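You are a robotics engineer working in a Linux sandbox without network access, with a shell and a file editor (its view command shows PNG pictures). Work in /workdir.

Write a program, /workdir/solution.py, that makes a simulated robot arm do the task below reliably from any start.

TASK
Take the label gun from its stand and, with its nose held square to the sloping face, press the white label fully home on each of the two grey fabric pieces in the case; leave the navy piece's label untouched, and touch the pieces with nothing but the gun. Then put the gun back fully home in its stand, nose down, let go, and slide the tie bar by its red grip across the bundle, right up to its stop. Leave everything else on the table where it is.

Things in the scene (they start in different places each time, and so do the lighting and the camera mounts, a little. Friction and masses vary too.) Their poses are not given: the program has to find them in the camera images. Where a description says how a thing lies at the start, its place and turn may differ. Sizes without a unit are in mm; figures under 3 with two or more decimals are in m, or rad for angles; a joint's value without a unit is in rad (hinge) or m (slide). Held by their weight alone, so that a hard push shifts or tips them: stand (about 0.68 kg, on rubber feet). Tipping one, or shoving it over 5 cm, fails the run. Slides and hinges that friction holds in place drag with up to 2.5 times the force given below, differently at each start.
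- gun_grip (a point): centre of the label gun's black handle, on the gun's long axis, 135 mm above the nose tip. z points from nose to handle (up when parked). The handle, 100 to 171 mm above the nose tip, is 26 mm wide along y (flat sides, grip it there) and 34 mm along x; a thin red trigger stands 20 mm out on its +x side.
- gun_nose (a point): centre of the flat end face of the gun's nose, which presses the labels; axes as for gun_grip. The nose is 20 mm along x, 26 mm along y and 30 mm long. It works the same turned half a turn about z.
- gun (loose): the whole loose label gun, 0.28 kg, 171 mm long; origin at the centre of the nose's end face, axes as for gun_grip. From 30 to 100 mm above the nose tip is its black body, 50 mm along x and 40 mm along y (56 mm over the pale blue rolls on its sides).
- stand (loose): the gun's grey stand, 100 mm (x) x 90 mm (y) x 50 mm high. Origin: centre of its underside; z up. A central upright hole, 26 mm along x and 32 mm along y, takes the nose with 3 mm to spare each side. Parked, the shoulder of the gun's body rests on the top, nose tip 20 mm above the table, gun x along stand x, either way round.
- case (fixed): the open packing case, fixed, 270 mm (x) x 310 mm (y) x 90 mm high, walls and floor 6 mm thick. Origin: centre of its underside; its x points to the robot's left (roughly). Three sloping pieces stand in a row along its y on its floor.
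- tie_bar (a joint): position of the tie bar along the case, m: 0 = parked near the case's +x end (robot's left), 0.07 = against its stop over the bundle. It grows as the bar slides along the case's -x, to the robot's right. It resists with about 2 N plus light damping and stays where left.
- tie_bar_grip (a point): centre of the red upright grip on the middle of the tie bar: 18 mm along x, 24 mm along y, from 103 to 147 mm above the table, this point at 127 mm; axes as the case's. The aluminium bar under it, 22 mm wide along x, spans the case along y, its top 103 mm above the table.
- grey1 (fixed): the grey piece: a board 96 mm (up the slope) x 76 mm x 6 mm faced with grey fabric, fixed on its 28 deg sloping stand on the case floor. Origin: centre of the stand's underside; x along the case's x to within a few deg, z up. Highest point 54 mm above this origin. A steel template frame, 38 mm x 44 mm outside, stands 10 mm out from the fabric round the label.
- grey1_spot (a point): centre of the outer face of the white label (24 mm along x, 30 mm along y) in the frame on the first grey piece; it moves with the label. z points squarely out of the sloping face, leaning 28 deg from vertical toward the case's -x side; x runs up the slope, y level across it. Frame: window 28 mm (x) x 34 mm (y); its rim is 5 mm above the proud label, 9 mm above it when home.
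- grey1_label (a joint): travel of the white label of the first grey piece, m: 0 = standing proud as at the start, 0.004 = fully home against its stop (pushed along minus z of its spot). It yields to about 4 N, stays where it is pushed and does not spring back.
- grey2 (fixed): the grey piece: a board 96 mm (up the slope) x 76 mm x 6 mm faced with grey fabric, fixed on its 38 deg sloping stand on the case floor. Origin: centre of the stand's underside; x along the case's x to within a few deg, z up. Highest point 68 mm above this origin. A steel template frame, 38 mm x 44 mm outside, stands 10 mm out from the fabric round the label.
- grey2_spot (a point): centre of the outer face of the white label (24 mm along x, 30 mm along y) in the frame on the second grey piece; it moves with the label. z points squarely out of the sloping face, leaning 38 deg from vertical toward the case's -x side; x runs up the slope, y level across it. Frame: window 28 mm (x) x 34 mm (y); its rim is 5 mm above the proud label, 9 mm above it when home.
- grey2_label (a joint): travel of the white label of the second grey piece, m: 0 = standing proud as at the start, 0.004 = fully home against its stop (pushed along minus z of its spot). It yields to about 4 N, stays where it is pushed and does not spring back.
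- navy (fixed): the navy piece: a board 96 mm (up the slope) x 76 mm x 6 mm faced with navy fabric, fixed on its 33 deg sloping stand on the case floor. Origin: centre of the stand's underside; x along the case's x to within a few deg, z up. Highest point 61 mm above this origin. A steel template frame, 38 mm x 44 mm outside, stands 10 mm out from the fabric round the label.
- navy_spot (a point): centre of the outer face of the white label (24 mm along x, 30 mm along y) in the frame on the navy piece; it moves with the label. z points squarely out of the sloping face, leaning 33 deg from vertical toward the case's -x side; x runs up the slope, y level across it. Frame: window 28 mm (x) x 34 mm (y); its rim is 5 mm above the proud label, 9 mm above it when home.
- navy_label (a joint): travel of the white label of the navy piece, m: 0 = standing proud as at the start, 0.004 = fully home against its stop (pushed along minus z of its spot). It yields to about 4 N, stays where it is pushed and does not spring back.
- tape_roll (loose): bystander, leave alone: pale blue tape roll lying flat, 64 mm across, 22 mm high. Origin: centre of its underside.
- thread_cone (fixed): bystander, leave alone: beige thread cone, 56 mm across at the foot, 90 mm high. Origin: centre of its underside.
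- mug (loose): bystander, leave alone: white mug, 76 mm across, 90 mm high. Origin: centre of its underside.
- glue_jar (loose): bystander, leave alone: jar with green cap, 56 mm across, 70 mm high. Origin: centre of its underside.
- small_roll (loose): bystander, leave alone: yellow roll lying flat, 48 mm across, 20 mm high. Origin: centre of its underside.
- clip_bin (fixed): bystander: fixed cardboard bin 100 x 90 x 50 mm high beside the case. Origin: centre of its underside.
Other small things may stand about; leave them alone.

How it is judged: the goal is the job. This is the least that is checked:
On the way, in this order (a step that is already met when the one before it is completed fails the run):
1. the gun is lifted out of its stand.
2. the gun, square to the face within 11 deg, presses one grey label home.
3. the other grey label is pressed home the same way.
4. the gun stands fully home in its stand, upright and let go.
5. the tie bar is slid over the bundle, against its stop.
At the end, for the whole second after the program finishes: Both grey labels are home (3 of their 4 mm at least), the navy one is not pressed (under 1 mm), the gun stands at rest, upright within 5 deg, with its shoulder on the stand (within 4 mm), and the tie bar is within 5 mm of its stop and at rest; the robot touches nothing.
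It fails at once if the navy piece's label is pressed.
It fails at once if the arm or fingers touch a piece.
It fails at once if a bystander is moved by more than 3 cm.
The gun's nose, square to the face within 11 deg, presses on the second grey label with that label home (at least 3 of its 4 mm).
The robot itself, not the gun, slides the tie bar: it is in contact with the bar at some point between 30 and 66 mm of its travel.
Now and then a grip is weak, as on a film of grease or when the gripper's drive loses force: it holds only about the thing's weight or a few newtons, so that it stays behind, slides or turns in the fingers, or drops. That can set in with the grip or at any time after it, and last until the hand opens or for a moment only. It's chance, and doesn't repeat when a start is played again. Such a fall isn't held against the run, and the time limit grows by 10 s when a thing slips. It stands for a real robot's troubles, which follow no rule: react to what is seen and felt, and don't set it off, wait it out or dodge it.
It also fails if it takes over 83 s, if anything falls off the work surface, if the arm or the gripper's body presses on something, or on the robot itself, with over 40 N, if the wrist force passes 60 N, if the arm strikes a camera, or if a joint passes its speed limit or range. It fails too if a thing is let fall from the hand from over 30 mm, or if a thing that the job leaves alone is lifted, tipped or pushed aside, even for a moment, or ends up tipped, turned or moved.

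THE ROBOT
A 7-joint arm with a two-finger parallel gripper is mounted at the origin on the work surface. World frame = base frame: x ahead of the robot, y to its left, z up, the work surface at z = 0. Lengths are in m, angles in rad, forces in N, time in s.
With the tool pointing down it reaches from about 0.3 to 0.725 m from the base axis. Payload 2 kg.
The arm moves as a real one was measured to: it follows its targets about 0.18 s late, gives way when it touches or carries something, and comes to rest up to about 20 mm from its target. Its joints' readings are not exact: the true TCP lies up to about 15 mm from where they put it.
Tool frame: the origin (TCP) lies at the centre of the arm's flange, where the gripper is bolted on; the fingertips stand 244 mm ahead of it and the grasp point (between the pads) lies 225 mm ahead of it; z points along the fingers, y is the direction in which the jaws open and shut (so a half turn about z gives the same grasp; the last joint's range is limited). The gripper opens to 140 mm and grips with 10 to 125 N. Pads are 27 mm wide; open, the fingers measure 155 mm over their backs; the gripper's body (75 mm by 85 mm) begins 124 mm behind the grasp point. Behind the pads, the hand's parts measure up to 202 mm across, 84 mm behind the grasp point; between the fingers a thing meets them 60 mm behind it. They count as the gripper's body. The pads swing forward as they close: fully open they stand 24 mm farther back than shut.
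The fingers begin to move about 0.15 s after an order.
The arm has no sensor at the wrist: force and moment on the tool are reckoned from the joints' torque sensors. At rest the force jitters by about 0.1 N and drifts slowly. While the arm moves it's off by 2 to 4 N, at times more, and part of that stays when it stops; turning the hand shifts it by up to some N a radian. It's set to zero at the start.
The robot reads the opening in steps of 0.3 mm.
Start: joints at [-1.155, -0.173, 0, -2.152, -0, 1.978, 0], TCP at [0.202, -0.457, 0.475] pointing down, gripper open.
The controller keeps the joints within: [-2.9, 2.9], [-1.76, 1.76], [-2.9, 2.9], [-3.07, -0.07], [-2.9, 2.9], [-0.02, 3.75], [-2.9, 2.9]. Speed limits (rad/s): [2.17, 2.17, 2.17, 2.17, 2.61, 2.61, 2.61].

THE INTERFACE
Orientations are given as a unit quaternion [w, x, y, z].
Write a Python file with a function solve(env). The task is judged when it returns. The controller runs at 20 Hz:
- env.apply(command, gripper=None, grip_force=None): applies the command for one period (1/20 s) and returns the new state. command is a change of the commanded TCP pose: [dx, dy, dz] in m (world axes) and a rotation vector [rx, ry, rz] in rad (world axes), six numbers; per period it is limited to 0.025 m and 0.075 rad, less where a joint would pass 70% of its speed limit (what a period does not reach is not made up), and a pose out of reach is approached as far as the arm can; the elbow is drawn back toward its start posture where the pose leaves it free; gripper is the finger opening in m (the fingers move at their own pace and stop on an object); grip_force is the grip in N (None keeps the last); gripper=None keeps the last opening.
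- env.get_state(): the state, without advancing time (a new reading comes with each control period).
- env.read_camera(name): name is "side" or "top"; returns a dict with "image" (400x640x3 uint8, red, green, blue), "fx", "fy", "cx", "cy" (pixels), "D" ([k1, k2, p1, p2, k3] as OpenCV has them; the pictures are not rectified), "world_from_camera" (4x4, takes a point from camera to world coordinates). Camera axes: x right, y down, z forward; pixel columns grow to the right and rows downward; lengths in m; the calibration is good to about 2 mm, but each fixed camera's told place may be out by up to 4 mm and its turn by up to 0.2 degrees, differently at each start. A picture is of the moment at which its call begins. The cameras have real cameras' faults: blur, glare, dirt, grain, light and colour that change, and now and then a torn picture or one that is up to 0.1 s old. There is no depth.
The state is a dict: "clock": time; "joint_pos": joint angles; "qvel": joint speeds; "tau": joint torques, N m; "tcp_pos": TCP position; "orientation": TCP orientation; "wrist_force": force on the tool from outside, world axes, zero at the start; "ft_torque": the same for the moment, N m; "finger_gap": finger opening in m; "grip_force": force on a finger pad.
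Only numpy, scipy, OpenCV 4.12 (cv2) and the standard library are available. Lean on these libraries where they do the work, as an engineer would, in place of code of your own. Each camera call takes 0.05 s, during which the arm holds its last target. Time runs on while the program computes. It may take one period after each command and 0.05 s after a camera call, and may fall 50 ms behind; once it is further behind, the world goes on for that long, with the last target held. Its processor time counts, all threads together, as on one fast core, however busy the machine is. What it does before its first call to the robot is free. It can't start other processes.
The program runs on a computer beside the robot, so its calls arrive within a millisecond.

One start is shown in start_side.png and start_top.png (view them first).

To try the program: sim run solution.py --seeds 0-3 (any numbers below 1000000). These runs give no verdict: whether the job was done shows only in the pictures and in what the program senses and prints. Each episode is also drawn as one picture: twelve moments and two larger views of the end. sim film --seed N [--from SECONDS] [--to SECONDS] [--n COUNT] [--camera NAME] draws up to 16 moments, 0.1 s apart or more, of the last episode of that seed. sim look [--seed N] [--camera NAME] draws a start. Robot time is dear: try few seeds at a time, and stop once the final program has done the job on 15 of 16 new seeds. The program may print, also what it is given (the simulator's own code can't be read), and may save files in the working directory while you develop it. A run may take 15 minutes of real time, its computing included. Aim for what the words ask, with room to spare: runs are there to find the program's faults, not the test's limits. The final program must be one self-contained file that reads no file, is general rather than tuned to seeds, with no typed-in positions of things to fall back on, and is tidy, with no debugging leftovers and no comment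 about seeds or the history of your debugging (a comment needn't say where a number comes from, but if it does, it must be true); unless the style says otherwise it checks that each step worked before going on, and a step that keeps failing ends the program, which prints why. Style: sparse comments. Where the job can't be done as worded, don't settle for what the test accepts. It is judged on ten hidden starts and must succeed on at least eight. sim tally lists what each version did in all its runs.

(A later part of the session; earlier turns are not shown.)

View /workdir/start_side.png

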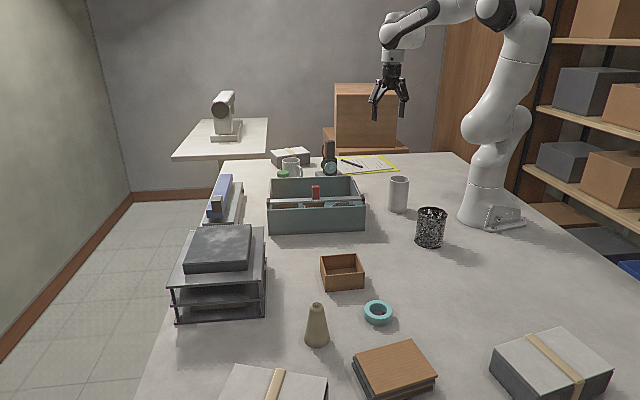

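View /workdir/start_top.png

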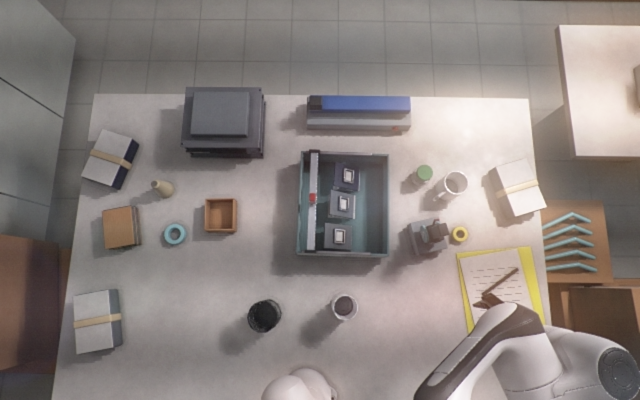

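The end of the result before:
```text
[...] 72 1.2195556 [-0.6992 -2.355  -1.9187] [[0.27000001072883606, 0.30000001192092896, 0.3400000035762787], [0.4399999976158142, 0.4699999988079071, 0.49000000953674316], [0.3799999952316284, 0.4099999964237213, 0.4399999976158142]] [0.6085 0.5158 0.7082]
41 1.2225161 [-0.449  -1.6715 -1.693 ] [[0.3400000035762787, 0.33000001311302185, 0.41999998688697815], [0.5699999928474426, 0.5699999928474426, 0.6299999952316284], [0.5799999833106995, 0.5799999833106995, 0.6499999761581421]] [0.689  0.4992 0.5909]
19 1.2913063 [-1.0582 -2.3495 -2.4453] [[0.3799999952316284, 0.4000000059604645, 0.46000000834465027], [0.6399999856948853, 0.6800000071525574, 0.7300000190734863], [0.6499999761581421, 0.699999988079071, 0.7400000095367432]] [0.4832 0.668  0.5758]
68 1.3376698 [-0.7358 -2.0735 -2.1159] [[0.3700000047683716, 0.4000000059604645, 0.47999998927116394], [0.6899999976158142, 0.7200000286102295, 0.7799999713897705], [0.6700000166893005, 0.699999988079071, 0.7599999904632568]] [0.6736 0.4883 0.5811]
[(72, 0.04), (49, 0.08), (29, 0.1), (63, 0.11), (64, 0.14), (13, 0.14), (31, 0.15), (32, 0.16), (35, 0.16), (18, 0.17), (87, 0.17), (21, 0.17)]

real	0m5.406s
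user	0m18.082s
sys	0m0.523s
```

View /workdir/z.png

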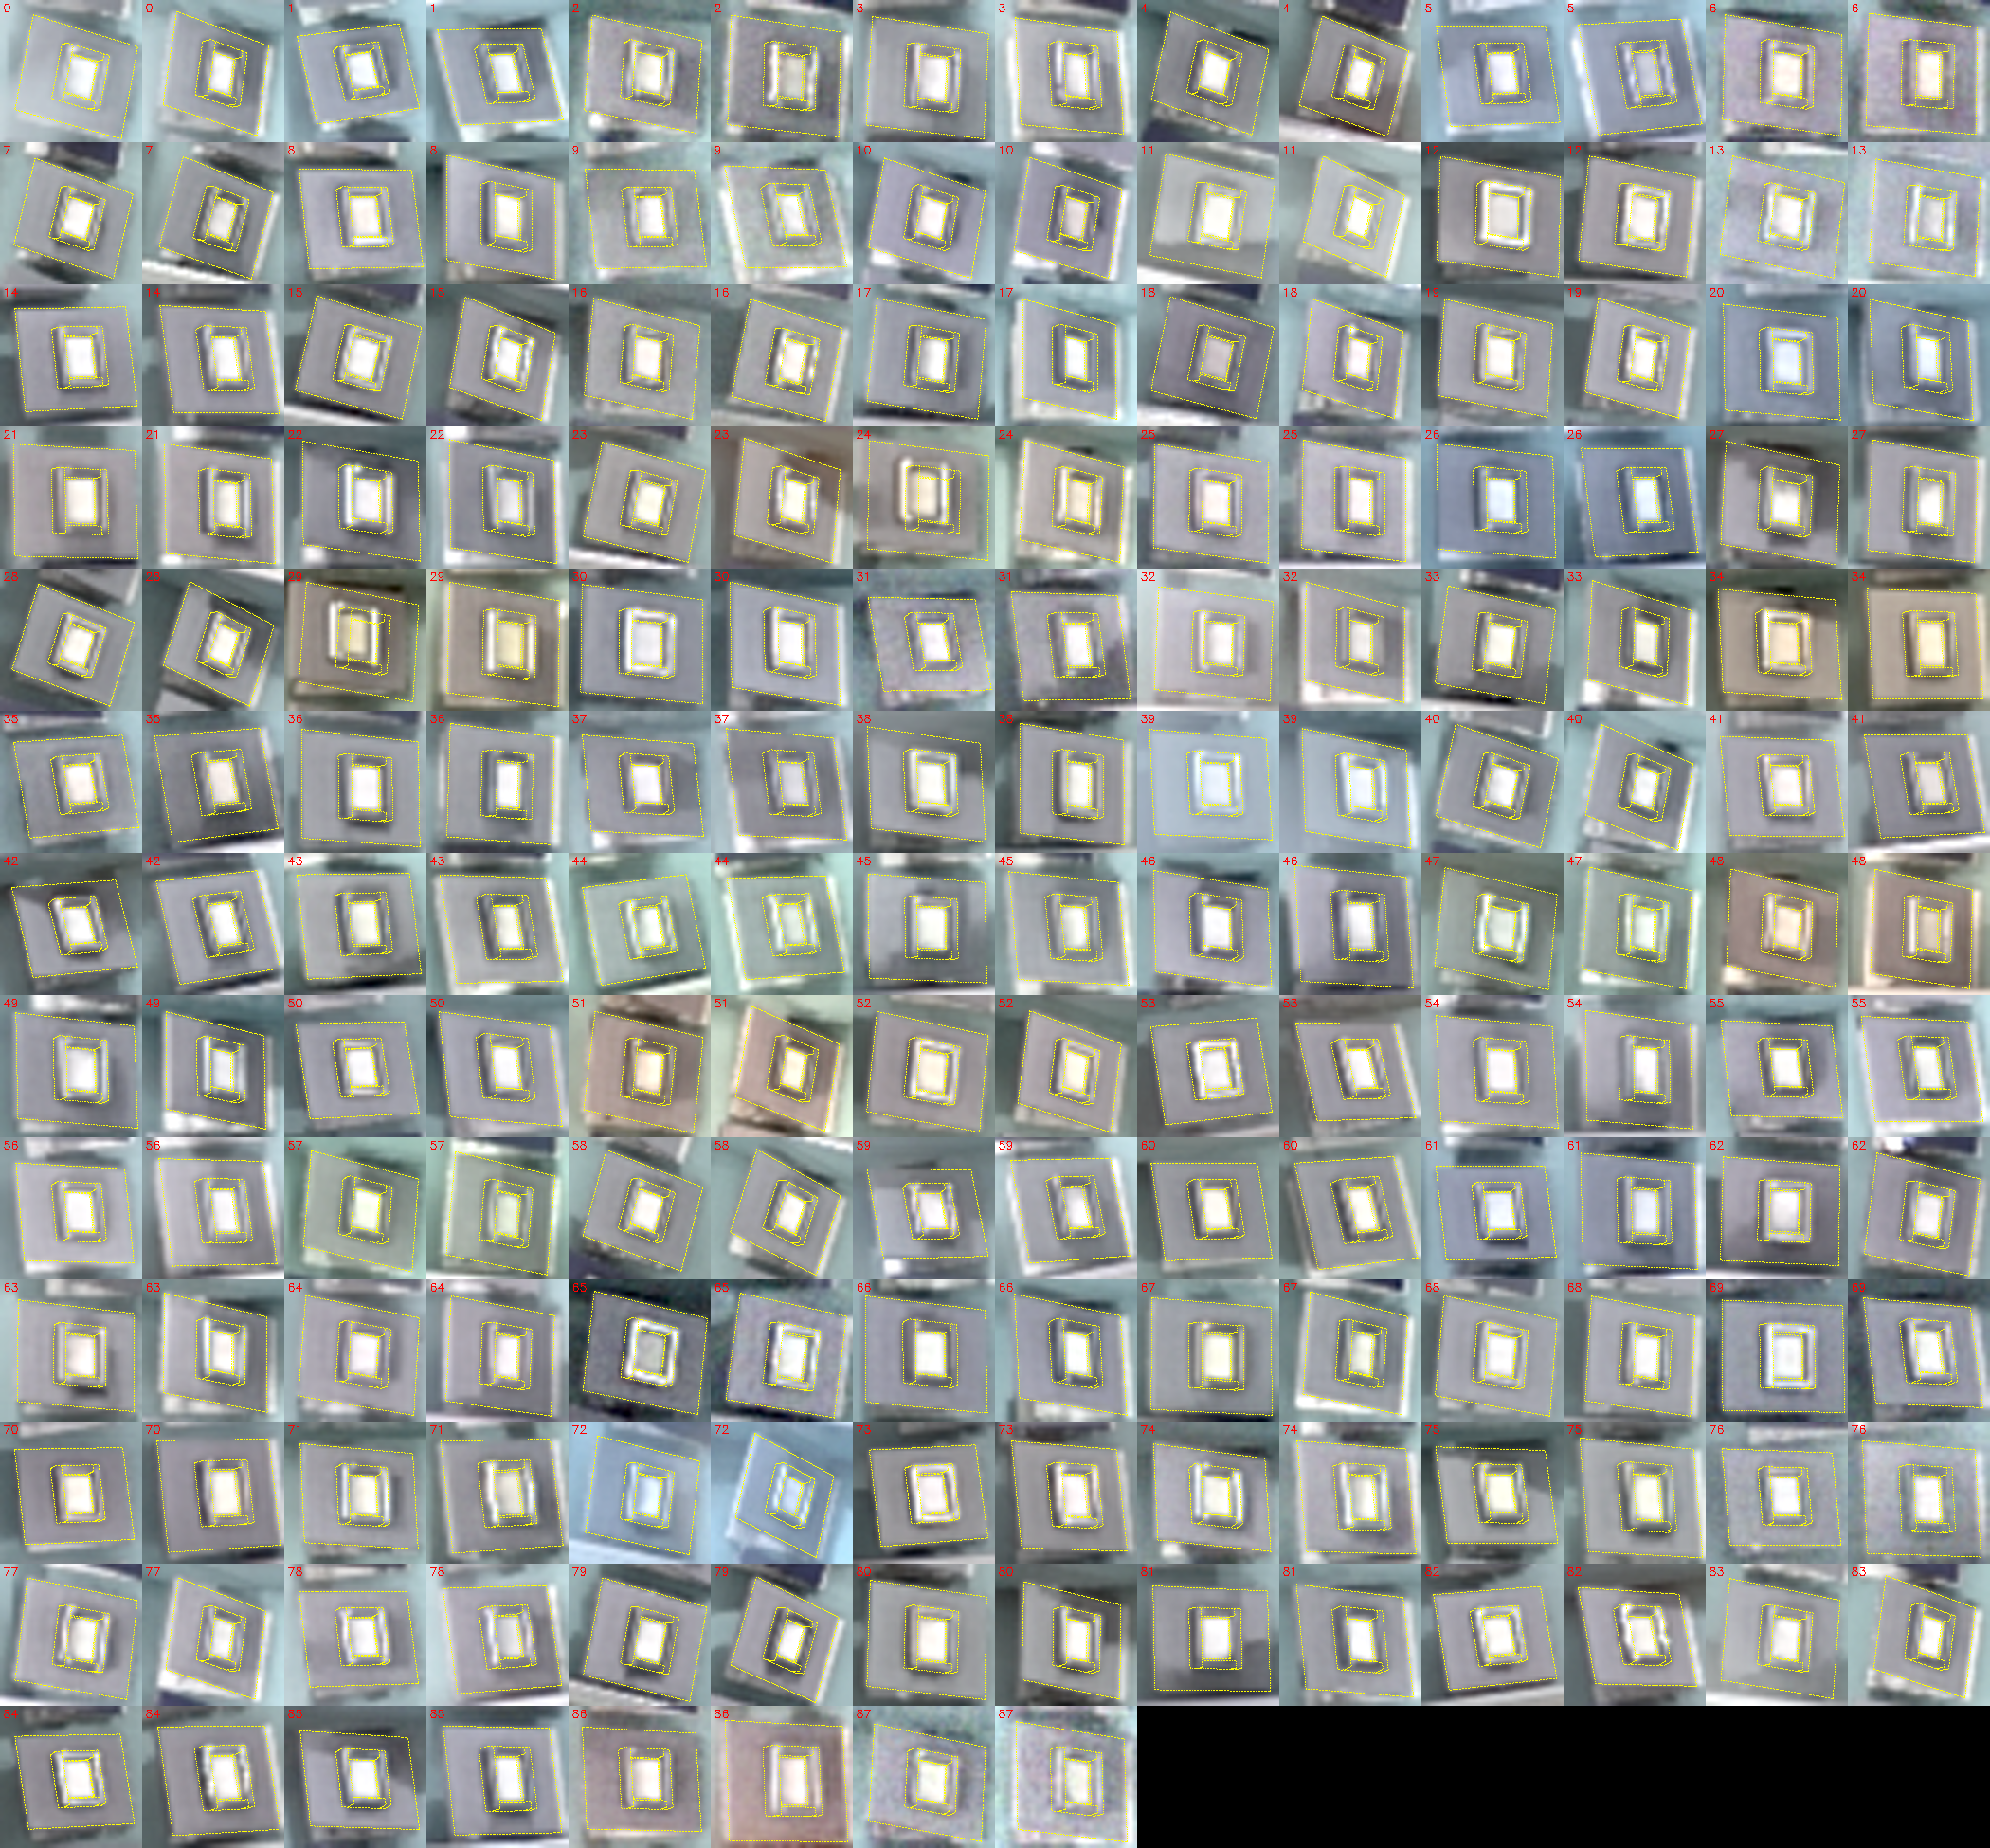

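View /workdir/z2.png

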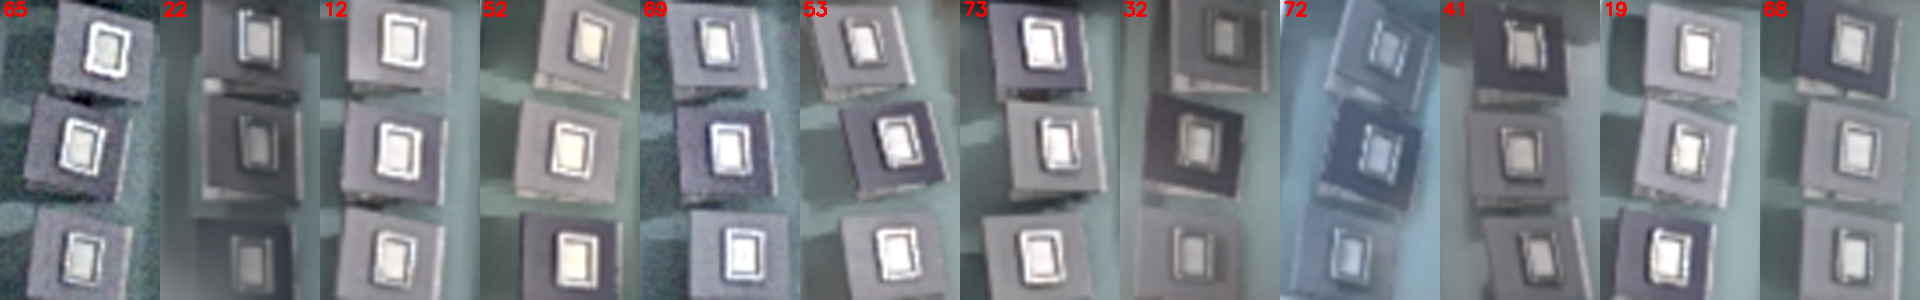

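```bash
cd /workdir; python3 - <<'E'
s=open('solution.py').read()
s=s.replace('''    def fitted(spot, slope):''','''    def fitted(spot, slope, tries=(0, -0.007, 0.007)):''')
s=s.replace('''(start[0] + d, start[1], yaw_of(case)), (0.004, 0.004, 0.04), ((0.7, 4), (0.25, 3)))
                              for d in (0, -0.006, 0.006))''','''(start[0] + dx, start[1] + dy, yaw_of(case)), (0.004, 0.004, 0.04),
                                  ((0.6, 3), (0.25, 3))) for dx in tries for dy in tries)''')
s=s.replace("fitted(s, NAVY_SLOPE)[0]","fitted(s, NAVY_SLOPE, [0])[0]")
s=s.replace("BAR_PARKED = 0.107\nBAR_STOP = BAR_PARKED - 0.07","BAR_STOP = 0.04")
s=s.replace('''class Failure(Exception):
    pass
''','''class Failure(Exception):
    pass


class Slipped(Exception):
    """The gun has moved too far in the fingers to be used."""


class Dropped(Exception):
    """The fingers have closed on nothing."""
''')
s=s.replace('''        self.gap, self.grip = None, None
''','''        self.free_trim = self.trim
        self.gap, self.grip, self.holding = None, None, False
''')
s=s.replace('''        note("step", self, target)
''','''        note("step", self, target)
        if self.holding and self.state["finger_gap"] < 0.012:
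            self.holding = False
            raise Dropped
''')
s=s.replace('''    def move(self, *goals, speed=0.4, stop=None):
        """Runs through the goals, rounding the corners. Returns False if stop() cut it short."""''','''    def move(self, *goals, speed=0.4):
        """Runs through the goals, rounding the corners."""''').replace('''            if stop and stop():
                return False
        return True
''','').replace("reach = max(norm(shift)","length = max(norm(shift)").replace("1.5 * reach / speed","1.5 * length / speed").replace("6 * reach / 1.5","6 * length / 1.5")
s=s.replace('''        self.gap, self.grip = gap, grip
''','''        self.gap, self.grip, self.holding = gap, grip, False
''')
a=s.index('GRIP_HEIGHT = ');b=s.index('def solve(env)')
s=s[:a]+'''GRIP_HEIGHT = 0.127
GRIP_FORCE = 70
PRESS_FORCE = 18
HANDLE_WIDTH = 0.026
TRAVEL_HEIGHT = 0.18
HOVER = 0.032
PIVOT = above(GRIP_HEIGHT)
GUN_IN_HAND = GRASP_POINT @ inv(PIVOT)
BOTH, SIDE = slice(0, 2), slice(1, 2)


def at_height(T, z):
    return nudged(T, (z - T[2, 3]) * UP)


def lean_of(T, axis):
    return np.arccos(np.clip(T[:3, 2] @ axis, -1, 1))


class Job:
    def __init__(self, env):
        self.env, self.arm = env, Arm(env)
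        (self.first_top, side), _ = self.look(np.zeros(3))
        self.case, self.bar, self.stand, self.case_shift, self.stand_shift = survey(self.first_top, side)
        self.labels = sorted(find_grey_labels(self.first_top, self.case), key=lambda label: label[0, 3])
        self.stand_error = None
        self.entry = None

    def look(self, shift):
        """Both cameras' views, and the flange's pose as they were taken."""
        shots, flanges = [], []
        for _ in range(3):
            top = self.env.read_camera("top")
            self.arm.state = self.env.get_state()
            flanges.append(self.arm.flange())
            shots.append((top, self.env.read_camera("side")))
        note("look", shots, shift, self, flanges)
        top, side = zip(*shots)
        return [View(top), View(side, shift)], flanges[1]

    def fixtures(self):
        return [(WALLS, self.case), (BAR_MASK, self.case @ pose((self.bar, 0, 0)))]

    def sight_hand(self, shift, spread, cameras):
        """Corrects the arm's readings by the pads' place in the pictures. Returns whether they were made out."""
        views, flange = self.look(shift)
        parts = fingers(self.arm.state["finger_gap"])
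        x, quality = fit(views[cameras], lambda x, _: [(parts, pose(x) @ flange)], np.zeros(3), np.full(3, spread),
                         ((1, 3 + round(spread / MM)), (0.002 / spread, 3)))
        note("hand", self.arm.error + x, x, quality)
        if quality[0] < 0.3:
            return False
        self.arm.error = self.arm.error + x
        return True

    def calibrate_at_stand(self):
        """The arm hides an upright hand from the top camera, so the hand is leant out over bare table."""
        arm, top = self.arm, self.first_top
        grey = top.balanced().mean(2)
        bare = np.minimum(grey, 1) - 8 * cv2.blur(np.abs(cv2.Laplacian(cv2.blur(grey, (3, 3)), -1, ksize=3)), (3, 3))
        outward = np.sign(self.stand[1, 3])
        places = [nudged(self.stand, (dx, outward * dy, 0.24), (-outward * 0.35, 0, 0))
                  for dx in (-0.12, -0.08, -0.04, 0, 0.04) for dy in (-0.04, 0, 0.04)]

        def merit(place):
            tip = grid(place @ pose((0, -outward * 0.045, 0), (np.pi / 2, 0, 0)),
                       np.linspace(-0.035, 0.035, 15), np.linspace(-0.05, 0.03, 15))
            return top.sample(bare, tip).mean() - 2 * norm((place - self.stand)[:2, 3])

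        for place in sorted(places, key=merit, reverse=True)[:3]:
            arm.move(place)
            arm.settle(0.004)
            if self.sight_hand(self.stand_shift, 0.007, BOTH):
                self.stand_error = arm.error
                return
        raise Failure("cannot make out the fingers")

    def sight_gun(self, shift, spread, cameras):
        """Locates the held gun and makes its nose the arm's working frame."""
        arm = self.arm
        views, flange = self.look(shift)
        parts, grip = fingers(arm.state["finger_gap"]), arm.tool @ PIVOT

        def in_hand(x):
            return grip @ pose((x[3], 0, x[4]), (0, x[5], 0)) @ inv(PIVOT)

        def scene(x, _):
            hand = nudged(flange @ grip, x[:3], x[6:]) @ inv(grip)
            return [(parts, hand), (GUN, hand @ in_hand(x))] + self.fixtures()

        def search(start, slip, passes=((1, 3 + round(spread / MM)), (0.4, 3), (0.2, 3))):
            return fit(views[cameras], scene, start, (spread, spread, spread, *slip, 0.007, 0.007, 0.007), passes)

        # Only the side camera, at the stand, sees the gun's place in the fingers well enough to refine it unasked.
        x, quality = search(np.zeros(9), (0.002, 0.002, 0.02) if cameras == SIDE else (0.001, 0.001, 0.005))
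        moved, moved_quality = search(x, (0.004, 0.008, 0.1), ((1, 6), (0.3, 3)))
        if max(quality.mean(), moved_quality.mean()) < (0.45 if cameras == SIDE else 0.3):
            starts = [np.r_[0, 0, 0, 0, slide, pitch, 0, 0, 0]
                      for slide in (-0.05, -0.033, -0.016, 0) for pitch in np.linspace(-0.6, 0.6, 7)]
            rough, _ = best_fit(search(start, (0.005, 0.007, 0.08), ((1, 6),)) for start in starts)
            moved, moved_quality = best_fit([(moved, moved_quality), search(rough, (0.003, 0.003, 0.04))])
        note("gun", arm.error + x[:3], x[3:6], quality, moved[3:6], moved_quality)
        if moved_quality.mean() > quality.mean() + 0.03:
            x, quality = moved, moved_quality
        if quality.mean() < 0.18:
            raise Failure("cannot make out the gun in the hand")
        arm.tool = in_hand(x)
        arm.error = arm.error + (scene(x, None)[1][1] - flange @ arm.tool)[:3, 3]

    def check_grip(self, slide, pitch):
        slip = inv(GRASP_POINT) @ self.arm.tool @ PIVOT
        note("slip", slip[:3, 3], lean_of(slip, UP))
        if norm(slip[:3, 3]) > slide or lean_of(slip, UP) > pitch:
            raise Slipped

    def take_gun(self):
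        arm = self.arm
        grip = self.stand @ above(PARKED_NOSE) @ PIVOT
        arm.tool, arm.error = GRASP_POINT, self.stand_error
        arm.move(grip @ above(0.085))
        arm.settle(0.003)
        self.sight_hand(self.stand_shift, 0.002, SIDE)
        arm.move(grip, speed=0.15)
        arm.settle(0.0012)
        gap = arm.set_fingers(0.0, GRIP_FORCE)
        note("gap", gap, arm.force(), (inv(grip) @ arm.frame())[:3, 3])
        if abs(gap - HANDLE_WIDTH) > 0.004:
            raise Failure("the fingers did not close on the gun's handle")
        # The seated gun draws the hand to itself if the hand was off sideways.
        drawn = grip[:3, 1] * (grip[:3, 1] @ (grip - arm.frame())[:3, 3])
        arm.error = self.stand_error = arm.error + drawn - capped(drawn, 0.0012)
        arm.tool, arm.holding = GUN_IN_HAND, True
        arm.move(self.stand @ above(STAND_TOP + 0.015), speed=0.1)
        arm.settle(0.004)
        self.sight_gun(self.stand_shift, 0.001, SIDE)
        self.check_grip(0.006, 0.06)

    def square_to(self, label):
        """The gun's pose on a label, leant toward the robot only as far as the arm's reach demands."""
        for lean in np.radians(np.arange(0, 7.1, 0.5)):
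            gun = label @ pose(r=(-lean, 0, 0))
            if reach(nudged(gun, HOVER * label[:3, 2] - self.arm.error) @ inv(self.arm.tool)) < MAX_REACH:
                break
        if lean: note("lean", lean)
        return gun

    def hover_at(self, label):
        return nudged(self.square_to(label), HOVER * label[:3, 2])

    def press(self, label):
        arm, normal = self.arm, label[:3, 2]
        for aim in ((0, 0), (-4, 0), (4, 0), (0, 4.5), (0, -4.5)):
            arm.settle(0.004)
            self.sight_gun(self.case_shift, 0.005, BOTH)
            self.check_grip(0.025, 0.2)
            goal = nudged(self.square_to(label), label[:3, :2] @ aim * MM)
            felt = arm.push(goal, -normal, PRESS_FORCE, 0.009, 0.022)
            note("pressed", felt, (inv(label) @ arm.frame())[:3, 3])
            self.sight_gun(self.case_shift, 0.002, BOTH)
            depth, lean = -carry(inv(label), arm.frame()[:3, 3])[2], lean_of(arm.frame(), normal)
            note("seen", (inv(label) @ arm.frame())[:3, 3], lean)
            arm.relax()
            arm.move(nudged(arm.target(), 0.014 * normal), nudged(arm.target(), (HOVER + depth) * normal), speed=0.15)
            # On the frame's rim the nose would stand 9 mm higher than on a label that is home.
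            if felt > 0.75 * PRESS_FORCE and depth > LABEL_TRAVEL - 0.003 and lean < np.radians(9):
                return
        raise Failure("a label would not go home")

    def press_labels(self):
        arm = self.arm
        self.entry = at_height(self.hover_at(self.labels[0]), TRAVEL_HEIGHT)
        self.entry[0, 3] = min(self.entry[0, 3], self.case[0, 3])
        route = [at_height(arm.target(), TRAVEL_HEIGHT), self.entry]
        while self.labels:
            arm.move(*route, self.hover_at(self.labels[0]))
            self.press(self.labels[0])
            self.labels.pop(0)
            route = [nudged(arm.target(), 0.02 * UP)]

    def park_gun(self):
        arm = self.arm
        arm.error = self.stand_error
        if self.entry is not None:
            arm.move(self.entry, self.stand @ above(TRAVEL_HEIGHT), self.stand @ above(STAND_TOP + 0.025))
            self.entry = None
            arm.settle(0.003)
            self.sight_gun(self.stand_shift, 0.001, SIDE)
        for aim in ((0, 0), (0, 3.5), (0, -3.5), (3.5, 0), (-3.5, 0), (0, 7), (0, -7)):
            arm.push(self.stand @ pose((*np.multiply(aim, MM), PARKED_NOSE)), -UP, 7, 0.034, 0.025)
            note("parked", (inv(self.stand) @ arm.frame())[:3, 3])
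            self.sight_gun(self.stand_shift, 0.001, SIDE)
            note("seen", (inv(self.stand) @ arm.frame())[:3, 3])
            arm.relax()
            if arm.frame()[2, 3] < PARKED_NOSE + 0.006:
                arm.set_fingers(0.08)
                arm.tool = GRASP_POINT
                arm.move(at_height(arm.target(), 0.235), speed=0.25)
                return
            arm.move(at_height(arm.target(), STAND_TOP + 0.02), speed=0.15)
        raise Failure("the gun would not go into its stand")

    def gun_is_parked(self):
        views, _ = self.look(self.stand_shift)
        home = self.stand @ above(STAND_TOP)

        def scene(x, _):
            return [(GUN, home @ pose(x[:3], x[3:]) @ above(PARKED_NOSE - STAND_TOP))] + self.fixtures()

        x, quality = fit(views[SIDE], scene, np.zeros(6), (0.003, 0.001, 0.004, 0.01, 0.05, 0.05))
        note("home", x, quality)
        return quality[0] > 0.25 and x[2] < 0.004 and norm(x[3:5]) < np.radians(4)

    def slide_bar(self):
        arm, way = self.arm, -self.case[:3, 0]
        arm.gap = 0.07
        for _ in range(3):
            grip = self.case @ pose((self.bar, 0, 0.135), (0, 0, -np.pi / 2))
            arm.move(grip @ above(0.1), grip @ above(0.055))
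            arm.settle(0.004)
            self.sight_hand(self.case_shift, 0.005, SIDE)
            arm.move(grip, speed=0.15)
            arm.settle(0.003)
            arm.set_fingers(0.0, 30)
            felt = arm.push(nudged(grip, (self.bar - BAR_STOP) * way), way, 13, 0.015, 0.05)
            note("slid", felt, (inv(self.case) @ arm.frame())[:3, 3])
            arm.relax()
            arm.set_fingers(0.07)
            clear = at_height(arm.target(), 0.25)
            arm.move(clear, nudged(clear, (-0.05, -0.2, 0.02)))
            views, _ = self.look(self.case_shift)
            x, quality = best_fit(fit(views, lambda x, _: [(BAR, self.case @ pose((x[0], 0, 0)))], [start], [0.005])
                                  for start in np.arange(BAR_STOP, 0.115, 0.012))
            note("bar", x, quality)
            self.bar = x[0]
            if self.bar < BAR_STOP + 0.003:
                return
        raise Failure("the tie bar would not reach its stop")

    def run(self):
        self.arm.gap = 0.08
        self.calibrate_at_stand()
        for _ in range(4):
            try:
                try:
                    self.take_gun()
                    if self.labels:
                        self.press_labels()
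                except Slipped:
                    print("The gun slipped in the fingers; parking it for a new grip.")
                self.park_gun()
            except Dropped:
                note("dropped")
                self.arm.move(at_height(self.arm.target(), 0.25), planar(0.3, -0.45, 0, 0.2))
                self.look(self.case_shift)
                raise Failure("dropped the gun")
            if not self.labels and self.gun_is_parked():
                self.slide_bar()
                return
        raise Failure("the gun kept slipping")


'''+s[b:]
open('solution.py','w').write(s)
E
export OMP_NUM_THREADS=1 OPENBLAS_NUM_THREADS=1; time python3 t16.py | tail -1; python3 - <<'E'
import cv2
im=cv2.imread('z.png');cv2.imwrite('z2.png',cv2.resize(im[450:750,:1200],None,fx=1.5,fy=1.5))
E
time ./go.sh 17,24,29,37
```

View /workdir/z2.png

```text
[(72, 0.04), (49, 0.09), (63, 0.11), (29, 0.11), (13, 0.11), (64, 0.14), (31, 0.15), (32, 0.15), (35, 0.16), (21, 0.16), (18, 0.17), (9, 0.17)]
seed 17: stopped at 51.53 s: the program stopped with an error, or used up its computing time (51.53 s, 3.28 s of it while the program computed)
  peaks (forces smoothed over 0.04 s; joint_speed as a share of its limit): {'wrist_N': 27.84, 'joint_speed': 0.61}
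  printed:
    Traceback (most recent call last):
      File "/workdir/trial.py", line 928, in solve
    OSError: [Errno 27] File too large
    0.5 survey [ 0.5883 -0.0969  1.5264  0.1034 -0.0052  0.0038 -0.0044] [0.4703 0.5307] [ 0.4816 -0.3785  0.0648 -0.0007  0.0003  0.0002] [0.3627 0.4823]
    0.9 pieces [ 1.7735 -1.8305 -1.7263] [[0.0838 0.0899 0.1649]
     [0.3837 0.3972 0.4231]
     [0.3531 0.3656 0.3899]] [[ 0.5866 -0.0999  0.047 ]
     [ 0.4926 -0.0867  0.047 ]
     [ 0.6872 -0.1013  0.047 ]] [1.1322 1.7045] [0.2037 0.4365]
    3.1 hand [0.0037 0.0102 0.0014] [0.0037 0.0102 0.0014] [0.5795 0.3414]
    5.0 hand [0.0016 0.0099 0.0015] [-0.0021 -0.0003  0.0002] [0.3934]
    6.7 gap 0.0254 [-0.7776  0.2005 -0.4842] [-0.0006 -0.0008  0.001 ]
    7.9 gun [0.0023 0.0098 0.0013] [-0.0006 -0.0011  0.0013] [0.5334] [-0.0006 -0.0012  0.0016] [0.5342]
    7.9 slip [-0.0006 -0.     -0.0011] 0.0013
    11.8 gun [0.0016 0.0122 0.0047] [0.0006 0.0011 0.0003] [0.2782 0.3495] [0.0073 0.0021 0.1051] [0.3333 0.3842]
    11.8 slip [ 0.0067 -0.      0.001 ] 0.1064
    15.0 pressed 17.3601 [-0.0008 -0.0001  0.0026]
    15.3 gun [0.0022 0.0124 0.0029] [-0.0001  0.0001  0.0019] [0.3479 0.5201] [0.0024 0.0005 0.0408] [0.3843 0.515 ]
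    15.3 seen [-0.003  -0.0002  0.0028] 0.0139
    16.5 gun [0.0022 0.0118 0.0062] [ 0.0004  0.0004 -0.0004] [0.2675 0.4244] [ 0.0011  0.0028 -0.0472] [0.2775 0.408 ]
    16.5 slip [0.0071 0.     0.0014] 0.108
    19.9 pressed 18.3562 [-0.0045 -0.0003 -0.0013]
    20.2 gun [0.0018 0.012  0.0053] [0.0001 0.0001 0.0012] [0.3249 0.4566] [0.003  0.0009 0.0516] [0.3602 0.4585]
    20.2 seen [-0.0051 -0.0002 -0.002 ] 0.0106
    20.8 lean 0.1134
    23.8 gun [0.0011 0.0133 0.0055] [ 0.0004 -0.0001  0.    ] [0.2544 0.3094] [-0.0052  0.001  -0.1353] [0.236  0.3786]
    23.8 slip [0.0077 0.     0.0014] 0.1092
    23.8 lean 0.1134
    27.2 pressed 19.5274 [-0.0004  0.0001  0.004 ]
    27.5 gun [0.0015 0.0122 0.0057] [0.0002 0.0003 0.0005] [0.2415 0.4242] [-0.0063 -0.0004 -0.1257] [0.2465 0.4768]
    27.5 seen [-0.0012  0.0002  0.0051] 0.1394
    29.6 gun [-0.0001  0.0126  0.0104] [0.0006 0.0001 0.0001] [0.2203 0.293 ] [0.0046 0.0014 0.0527] [0.2259 0.3166]
    29.6 slip [0.0085 0.     0.0017] 0.1098
    29.6 lean 0.1134
    33.1 pressed 19.0095 [-0.0045  0.0007  0.0011]
    33.4 gun [0.0002 0.0124 0.0101] [ 0.0003 -0.0001  0.0008] [0.2775 0.4564] [0.0034 0.0003 0.0472] [0.2886 0.4651]
    33.4 seen [-0.0049  0.0009  0.0008] 0.1254
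    35.5 gun [-0.0004  0.0115  0.0098] [ 0.0004  0.0001 -0.0007] [0.2342 0.325 ] [ 0.0011  0.0031 -0.0377] [0.2447 0.3362]
    35.5 slip [0.0092 0.     0.0017] 0.1099
    35.5 lean 0.1134
    39.5 pressed 1.0576 [0.0031 0.0002 0.0091]
    39.8 gun [-0.0001  0.0114  0.0105] [ 0.0002  0.0003 -0.0002] [0.2844 0.4006] [0.0018 0.001  0.0259] [0.2849 0.4095]
    39.8 seen [0.0037 0.0003 0.01  ] 0.1496
    41.9 gun [-0.0007  0.0118  0.0102] [ 0.0002  0.0001 -0.0002] [0.2253 0.2991] [-0.0042  0.0005 -0.0999] [0.2333 0.3337]
    41.9 slip [0.0097 0.     0.002 ] 0.1095
    41.9 lean 0.1134
    45.3 pressed 18.9064 [-0.0007  0.0039  0.0018]
    45.6 gun [0.0006 0.0115 0.0095] [-0.0003 -0.0001  0.0011] [0.2621 0.4487] [0.0007 0.0002 0.0247] [0.2581 0.4559]
    45.6 seen [-0.002   0.0033  0.0013] 0.1506
    47.3 gun [0.0002 0.0117 0.0104] [0.0002 0.     0.0001] [0.2464 0.3002] [0.002  0.0009 0.0448] [0.2497 0.315 ]
    47.3 slip [0.0096 0.     0.0019] 0.1107
    47.3 lean 0.1134
    50.7 pressed 19.6368 [-0.0007 -0.0052  0.0069]
    51.0 gun [0.0004 0.0115 0.0084] [ 0.     -0.0002  0.0008] [0.2606 0.3984] [-0.0039  0.0003 -0.0827] [0.2511 0.4194]
    51.0 seen [-0.0023 -0.006   0.0054] 0.1614
    Stopped: a label would not go home
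seed 24: stopped at 58.95 s: the program stopped with an error, or used up its computing time (58.95 s, 1.1 s of it while the program computed)
  peaks (forces smoothed over 0.04 s; joint_speed as a share of its limit): {'wrist_N': 19.29, 'joint_speed': 0.7}
  printed:
    Traceback (most recent call last):
      File "/workdir/trial.py", line 928, in solve
    OSError: [Errno 27] File too large
    0.5 survey [ 0.5338  0.0068  1.5727  0.0976 -0.0048  0.0074 -0.003 ] [0.4088 0.4461] [ 0.5153  0.3639 -0.2534 -0.0003  0.001   0.0018] [0.3916 0.7077]
    0.9 pieces [ 1.5614 -2.0226 -1.8184] [[0.103  0.1009 0.1782]
     [0.4051 0.4374 0.4625]
     [0.4054 0.422  0.4515]] [[ 0.4363  0.0021  0.047 ]
     [ 0.5308 -0.0052  0.047 ]
     [ 0.6298  0.0024  0.047 ]] [1.0466 1.8157] [0.1637 0.365 ]
    5.3 hand [-0.0098  0.013  -0.0017] [-0.0098  0.013  -0.0017] [0.6127 0.3397]
    6.9 hand [-0.0104  0.0111  0.0012] [-0.0005 -0.0019  0.0029] [0.5324]
    8.9 gap 0.0254 [ 0.6857 -1.9941 -1.4588] [ 0.0001 -0.0008  0.    ]
    10.1 gun [-0.0081  0.0105  0.001 ] [-0.0024 -0.0011 -0.0009] [0.6657] [-0.0027 -0.0014 -0.0016] [0.676]
    10.1 slip [-0.0024 -0.     -0.0011] 0.0009
    14.8 gun [0.0006 0.014  0.0041] [ 0.0018  0.0009 -0.0014] [0.1535 0.4495] [0.0105 0.0015 0.0661] [0.279 0.458]
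    14.8 slip [ 0.0081 -0.      0.0004] 0.0652
    18.2 pressed 18.9936 [-0.     -0.0006  0.0025]
    18.5 gun [0.0019 0.0116 0.0025] [0.0001 0.0004 0.0018] [0.2489 0.4001] [0.0023 0.0007 0.027 ] [0.2862 0.3944]
    18.5 seen [-0.0017 -0.0012  0.0031] 0.0162
    19.6 gun [0.0018 0.012  0.0023] [0.0002 0.0006 0.0034] [0.2452 0.4065] [0.0023 0.0019 0.0332] [0.2693 0.3976]
    19.6 slip [ 0.0085 -0.      0.0013] 0.0704
    23.0 pressed 16.8426 [-0.0046 -0.0001 -0.0042]
    23.7 gun [0.0019 0.012  0.0014] [ 0.0004  0.0006 -0.0008] [0.2511 0.3202] [ 0.0017  0.0012 -0.0104] [0.2595 0.3231]
    23.7 seen [-0.0034 -0.0003 -0.0044] 0.0099
    26.6 gun [0.0018 0.0129 0.0013] [ 0.0002 -0.0001  0.0007] [0.1948 0.4369] [ 0.0016 -0.0002  0.0159] [0.2055 0.433 ]
    26.6 slip [ 0.0092 -0.      0.0018] 0.0703
    30.1 pressed 17.9842 [-0.0005 -0.0002  0.002 ]
    30.4 gun [0.002  0.0116 0.0014] [-0.0001  0.0003  0.0002] [0.2407 0.5027] [-0.0023  0.0005 -0.0436] [0.2277 0.5168]
    30.4 seen [-0.0013 -0.0003  0.0032] 0.0197
    31.5 gun [0.0015 0.0117 0.0056] [0.0002 0.0001 0.0008] [0.2237 0.4524] [ 0.0016 -0.0003  0.0293] [0.2317 0.4589]
    31.5 slip [ 0.0093 -0.      0.0022] 0.0712
    35.0 pressed 18.8162 [-0.0046 -0.     -0.0011]
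    35.3 gun [0.0015 0.0121 0.0038] [-0.0002 -0.0004  0.0021] [0.2484 0.52  ] [ 0.0006 -0.0004  0.0296] [0.2722 0.5189]
    35.3 seen [-0.006  -0.0001 -0.0031] 0.0217
    40.5 gun [-0.0129  0.0117  0.0006] [-0.0066 -0.0024 -0.0673] [0.6154] [-0.0066 -0.0027 -0.0685] [0.6204]
    42.4 parked [-0.0007 -0.0049  0.0368]
    42.7 gun [-0.0127  0.0113  0.0006] [ 0.0001 -0.0003 -0.0105] [0.6201] [ 0.0002 -0.0006 -0.0119] [0.625]
    42.7 seen [-0.0005 -0.0053  0.0356]
    44.9 parked [0.0002 0.0035 0.0485]
    45.2 gun [-0.0135  0.0106  0.0005] [ 0.0002 -0.0008  0.0026] [0.6658] [ 0.0003 -0.0011  0.005 ] [0.6676]
    45.2 seen [-0.0004  0.0027  0.0475]
    48.6 parked [ 0.0002 -0.0036  0.0182]
    48.9 gun [-0.0135  0.0102  0.0004] [ 0.0005 -0.0004 -0.0025] [0.6692] [ 0.0005 -0.0004 -0.0037] [0.6691]
    48.9 seen [ 0.0008 -0.0035  0.0178]
    50.4 home [-0.0009 -0.0003 -0.0016  0.0024 -0.0001  0.042 ] [0.6829]
    52.6 hand [-0.0067  0.0075 -0.0039] [ 0.0069 -0.0029 -0.0043] [0.6867]
    56.6 slid 14.6069 [ 0.0313 -0.0003  0.1362]
    59.0 bar [0.0388] [0.6971 0.5654]
seed 29: ran (14.15 s, 1.15 s of it while the program computed)
  peaks (forces smoothed over 0.04 s; joint_speed as a share of its limit): {'wrist_N': 4.77, 'joint_speed': 0.44}
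  printed:
    0.5 survey [ 0.5286 -0.0085  1.4931  0.1012  0.0017  0.0028  0.0041] [0.481  0.5535] [ 0.4386  0.3038 -0.0655 -0.     -0.0003 -0.0001] [0.4087 0.6769]
    0.8 pieces [ 0.9809 -2.2027 -1.8261] [[0.1325 0.114  0.1639]
     [0.369  0.3888 0.4054]
     [0.3653 0.3742 0.3974]] [[ 0.4315  0.0005  0.047 ]
     [ 0.6233 -0.0294  0.047 ]
     [ 0.5283 -0.013   0.047 ]] [1.113  1.7257] [0.2173 0.3229]
    4.9 hand [-0.008   0.0058 -0.0003] [-0.008   0.0058 -0.0003] [0.5617 0.851 ]
    6.9 hand [-0.0061  0.0049 -0.0007] [ 0.0019 -0.0009 -0.0004] [0.8412]
    8.5 gap 0.0251 [-3.6157  0.844  -1.4275] [-0.0002 -0.0005  0.0005]
    10.1 gun [-0.0062  0.005  -0.0012] [-0.001  -0.0021  0.0018] [0.1833] [-0.0012 -0.0474 -0.01  ] [0.7096]
    10.1 slip [-0.0012  0.     -0.0474] 0.01
    The gun slipped in the fingers; parking it for a new grip.
    12.3 parked [-0.001  -0.0017 -0.0287]
    12.8 gun [-0.0059  0.0045  0.    ] [-0.0006  0.0034 -0.0072] [0.0798] [-0.0062 -0.0282  0.0614] [0.1418]
    Stopped: cannot make out the gun in the hand
seed 37: ran (44.86 s, 0.71 s of it while the program computed)
  peaks (forces smoothed over 0.04 s; joint_speed as a share of its limit): {'wrist_N': 18.96, 'joint_speed': 0.71}
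  printed:
    0.5 survey [ 0.5871  0.0069  1.6421  0.0932 -0.0002  0.0007 -0.0014] [0.5038 0.4423] [ 0.4836  0.2958 -0.2591  0.0004 -0.0005  0.0007] [0.3817 0.6905]
    0.9 pieces [ 0.4886 -1.5584 -1.3455] [[0.2201 0.1865 0.2692]
     [0.3994 0.4163 0.454 ]
     [0.3542 0.3592 0.3947]] [[ 0.494  -0.0163  0.047 ]
     [ 0.6827  0.0152  0.047 ]
     [ 0.5872  0.0054  0.047 ]] [1.0345 1.6927] [0.1002 0.4008]
    4.8 hand [-0.0055  0.0063 -0.001 ] [-0.0055  0.0063 -0.001 ] [0.4428 0.7958]
    6.9 hand [-0.0041  0.0052 -0.0003] [ 0.0014 -0.0011  0.0008] [0.8234]
    8.8 gap 0.0251 [ 1.2153 -1.3952 -1.6137] [ 0.0009 -0.001   0.0002]
    10.1 gun [-0.0026  0.0048 -0.0004] [-0.0026 -0.0008 -0.0045] [0.7472] [-0.0029 -0.0009 -0.0029] [0.7489]
    10.1 slip [-0.0026 -0.     -0.0008] 0.0045
    14.7 gun [0.0069 0.0093 0.0045] [ 0.0014  0.0002 -0.0019] [0.2259 0.5578] [-0.0026  0.0012 -0.0927] [0.2856 0.5434]
    14.7 slip [-0.0012 -0.     -0.0006] 0.0064
    18.4 pressed 19.719 [-0.0004  0.0001 -0.005 ]
    18.7 gun [0.0068 0.0094 0.0044] [ 0.0006 -0.      0.0013] [0.1942 0.4529] [ 0.0033 -0.0001  0.0198] [0.2086 0.4483]
    18.7 seen [-0.0004  0.0014 -0.0053] 0.0373
    21.3 gun [0.0051 0.0105 0.0044] [0.0007 0.0002 0.0023] [0.2884 0.4887] [ 0.0043 -0.0002  0.0557] [0.3274 0.474 ]
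    21.3 slip [ 0.0001 -0.     -0.0004] 0.0028
    24.9 pressed 18.9428 [-0.0007  0.     -0.0051]
    25.2 gun [0.0054 0.0097 0.004 ] [ 0.0008 -0.     -0.0008] [0.2692 0.5734] [ 0.0024 -0.0001 -0.    ] [0.2815 0.5738]
    25.2 seen [ 0.0002  0.0007 -0.0052] 0.0363
    30.5 gun [-0.0077  0.0061 -0.0004] [ 0.0015 -0.0006  0.0028] [0.7364] [ 0.002  -0.0006  0.0038] [0.7433]
    33.2 parked [0.0007 0.     0.0191]
    33.5 gun [-0.0078  0.006  -0.0003] [ 0.0006 -0.0002 -0.0013] [0.6929] [ 0.0006 -0.0003 -0.0014] [0.6936]
    33.5 seen [ 0.0007 -0.0001  0.019 ]
    35.0 home [ 0.0012 -0.0004 -0.0019 -0.0019 -0.0022 -0.0048] [0.7046]
    37.5 hand [-0.0003  0.0032 -0.0025] [ 0.0076 -0.0029 -0.0022] [1.0007]
    41.1 slid 15.3014 [0.0324 0.0002 0.1355]
    43.5 bar [0.0385] [0.6647 0.6978]
4 run

real	0m9.501s
user	0m32.557s
sys	0m0.542s

real	1m31.859s
user	0m0.042s
sys	0m0.028s
```

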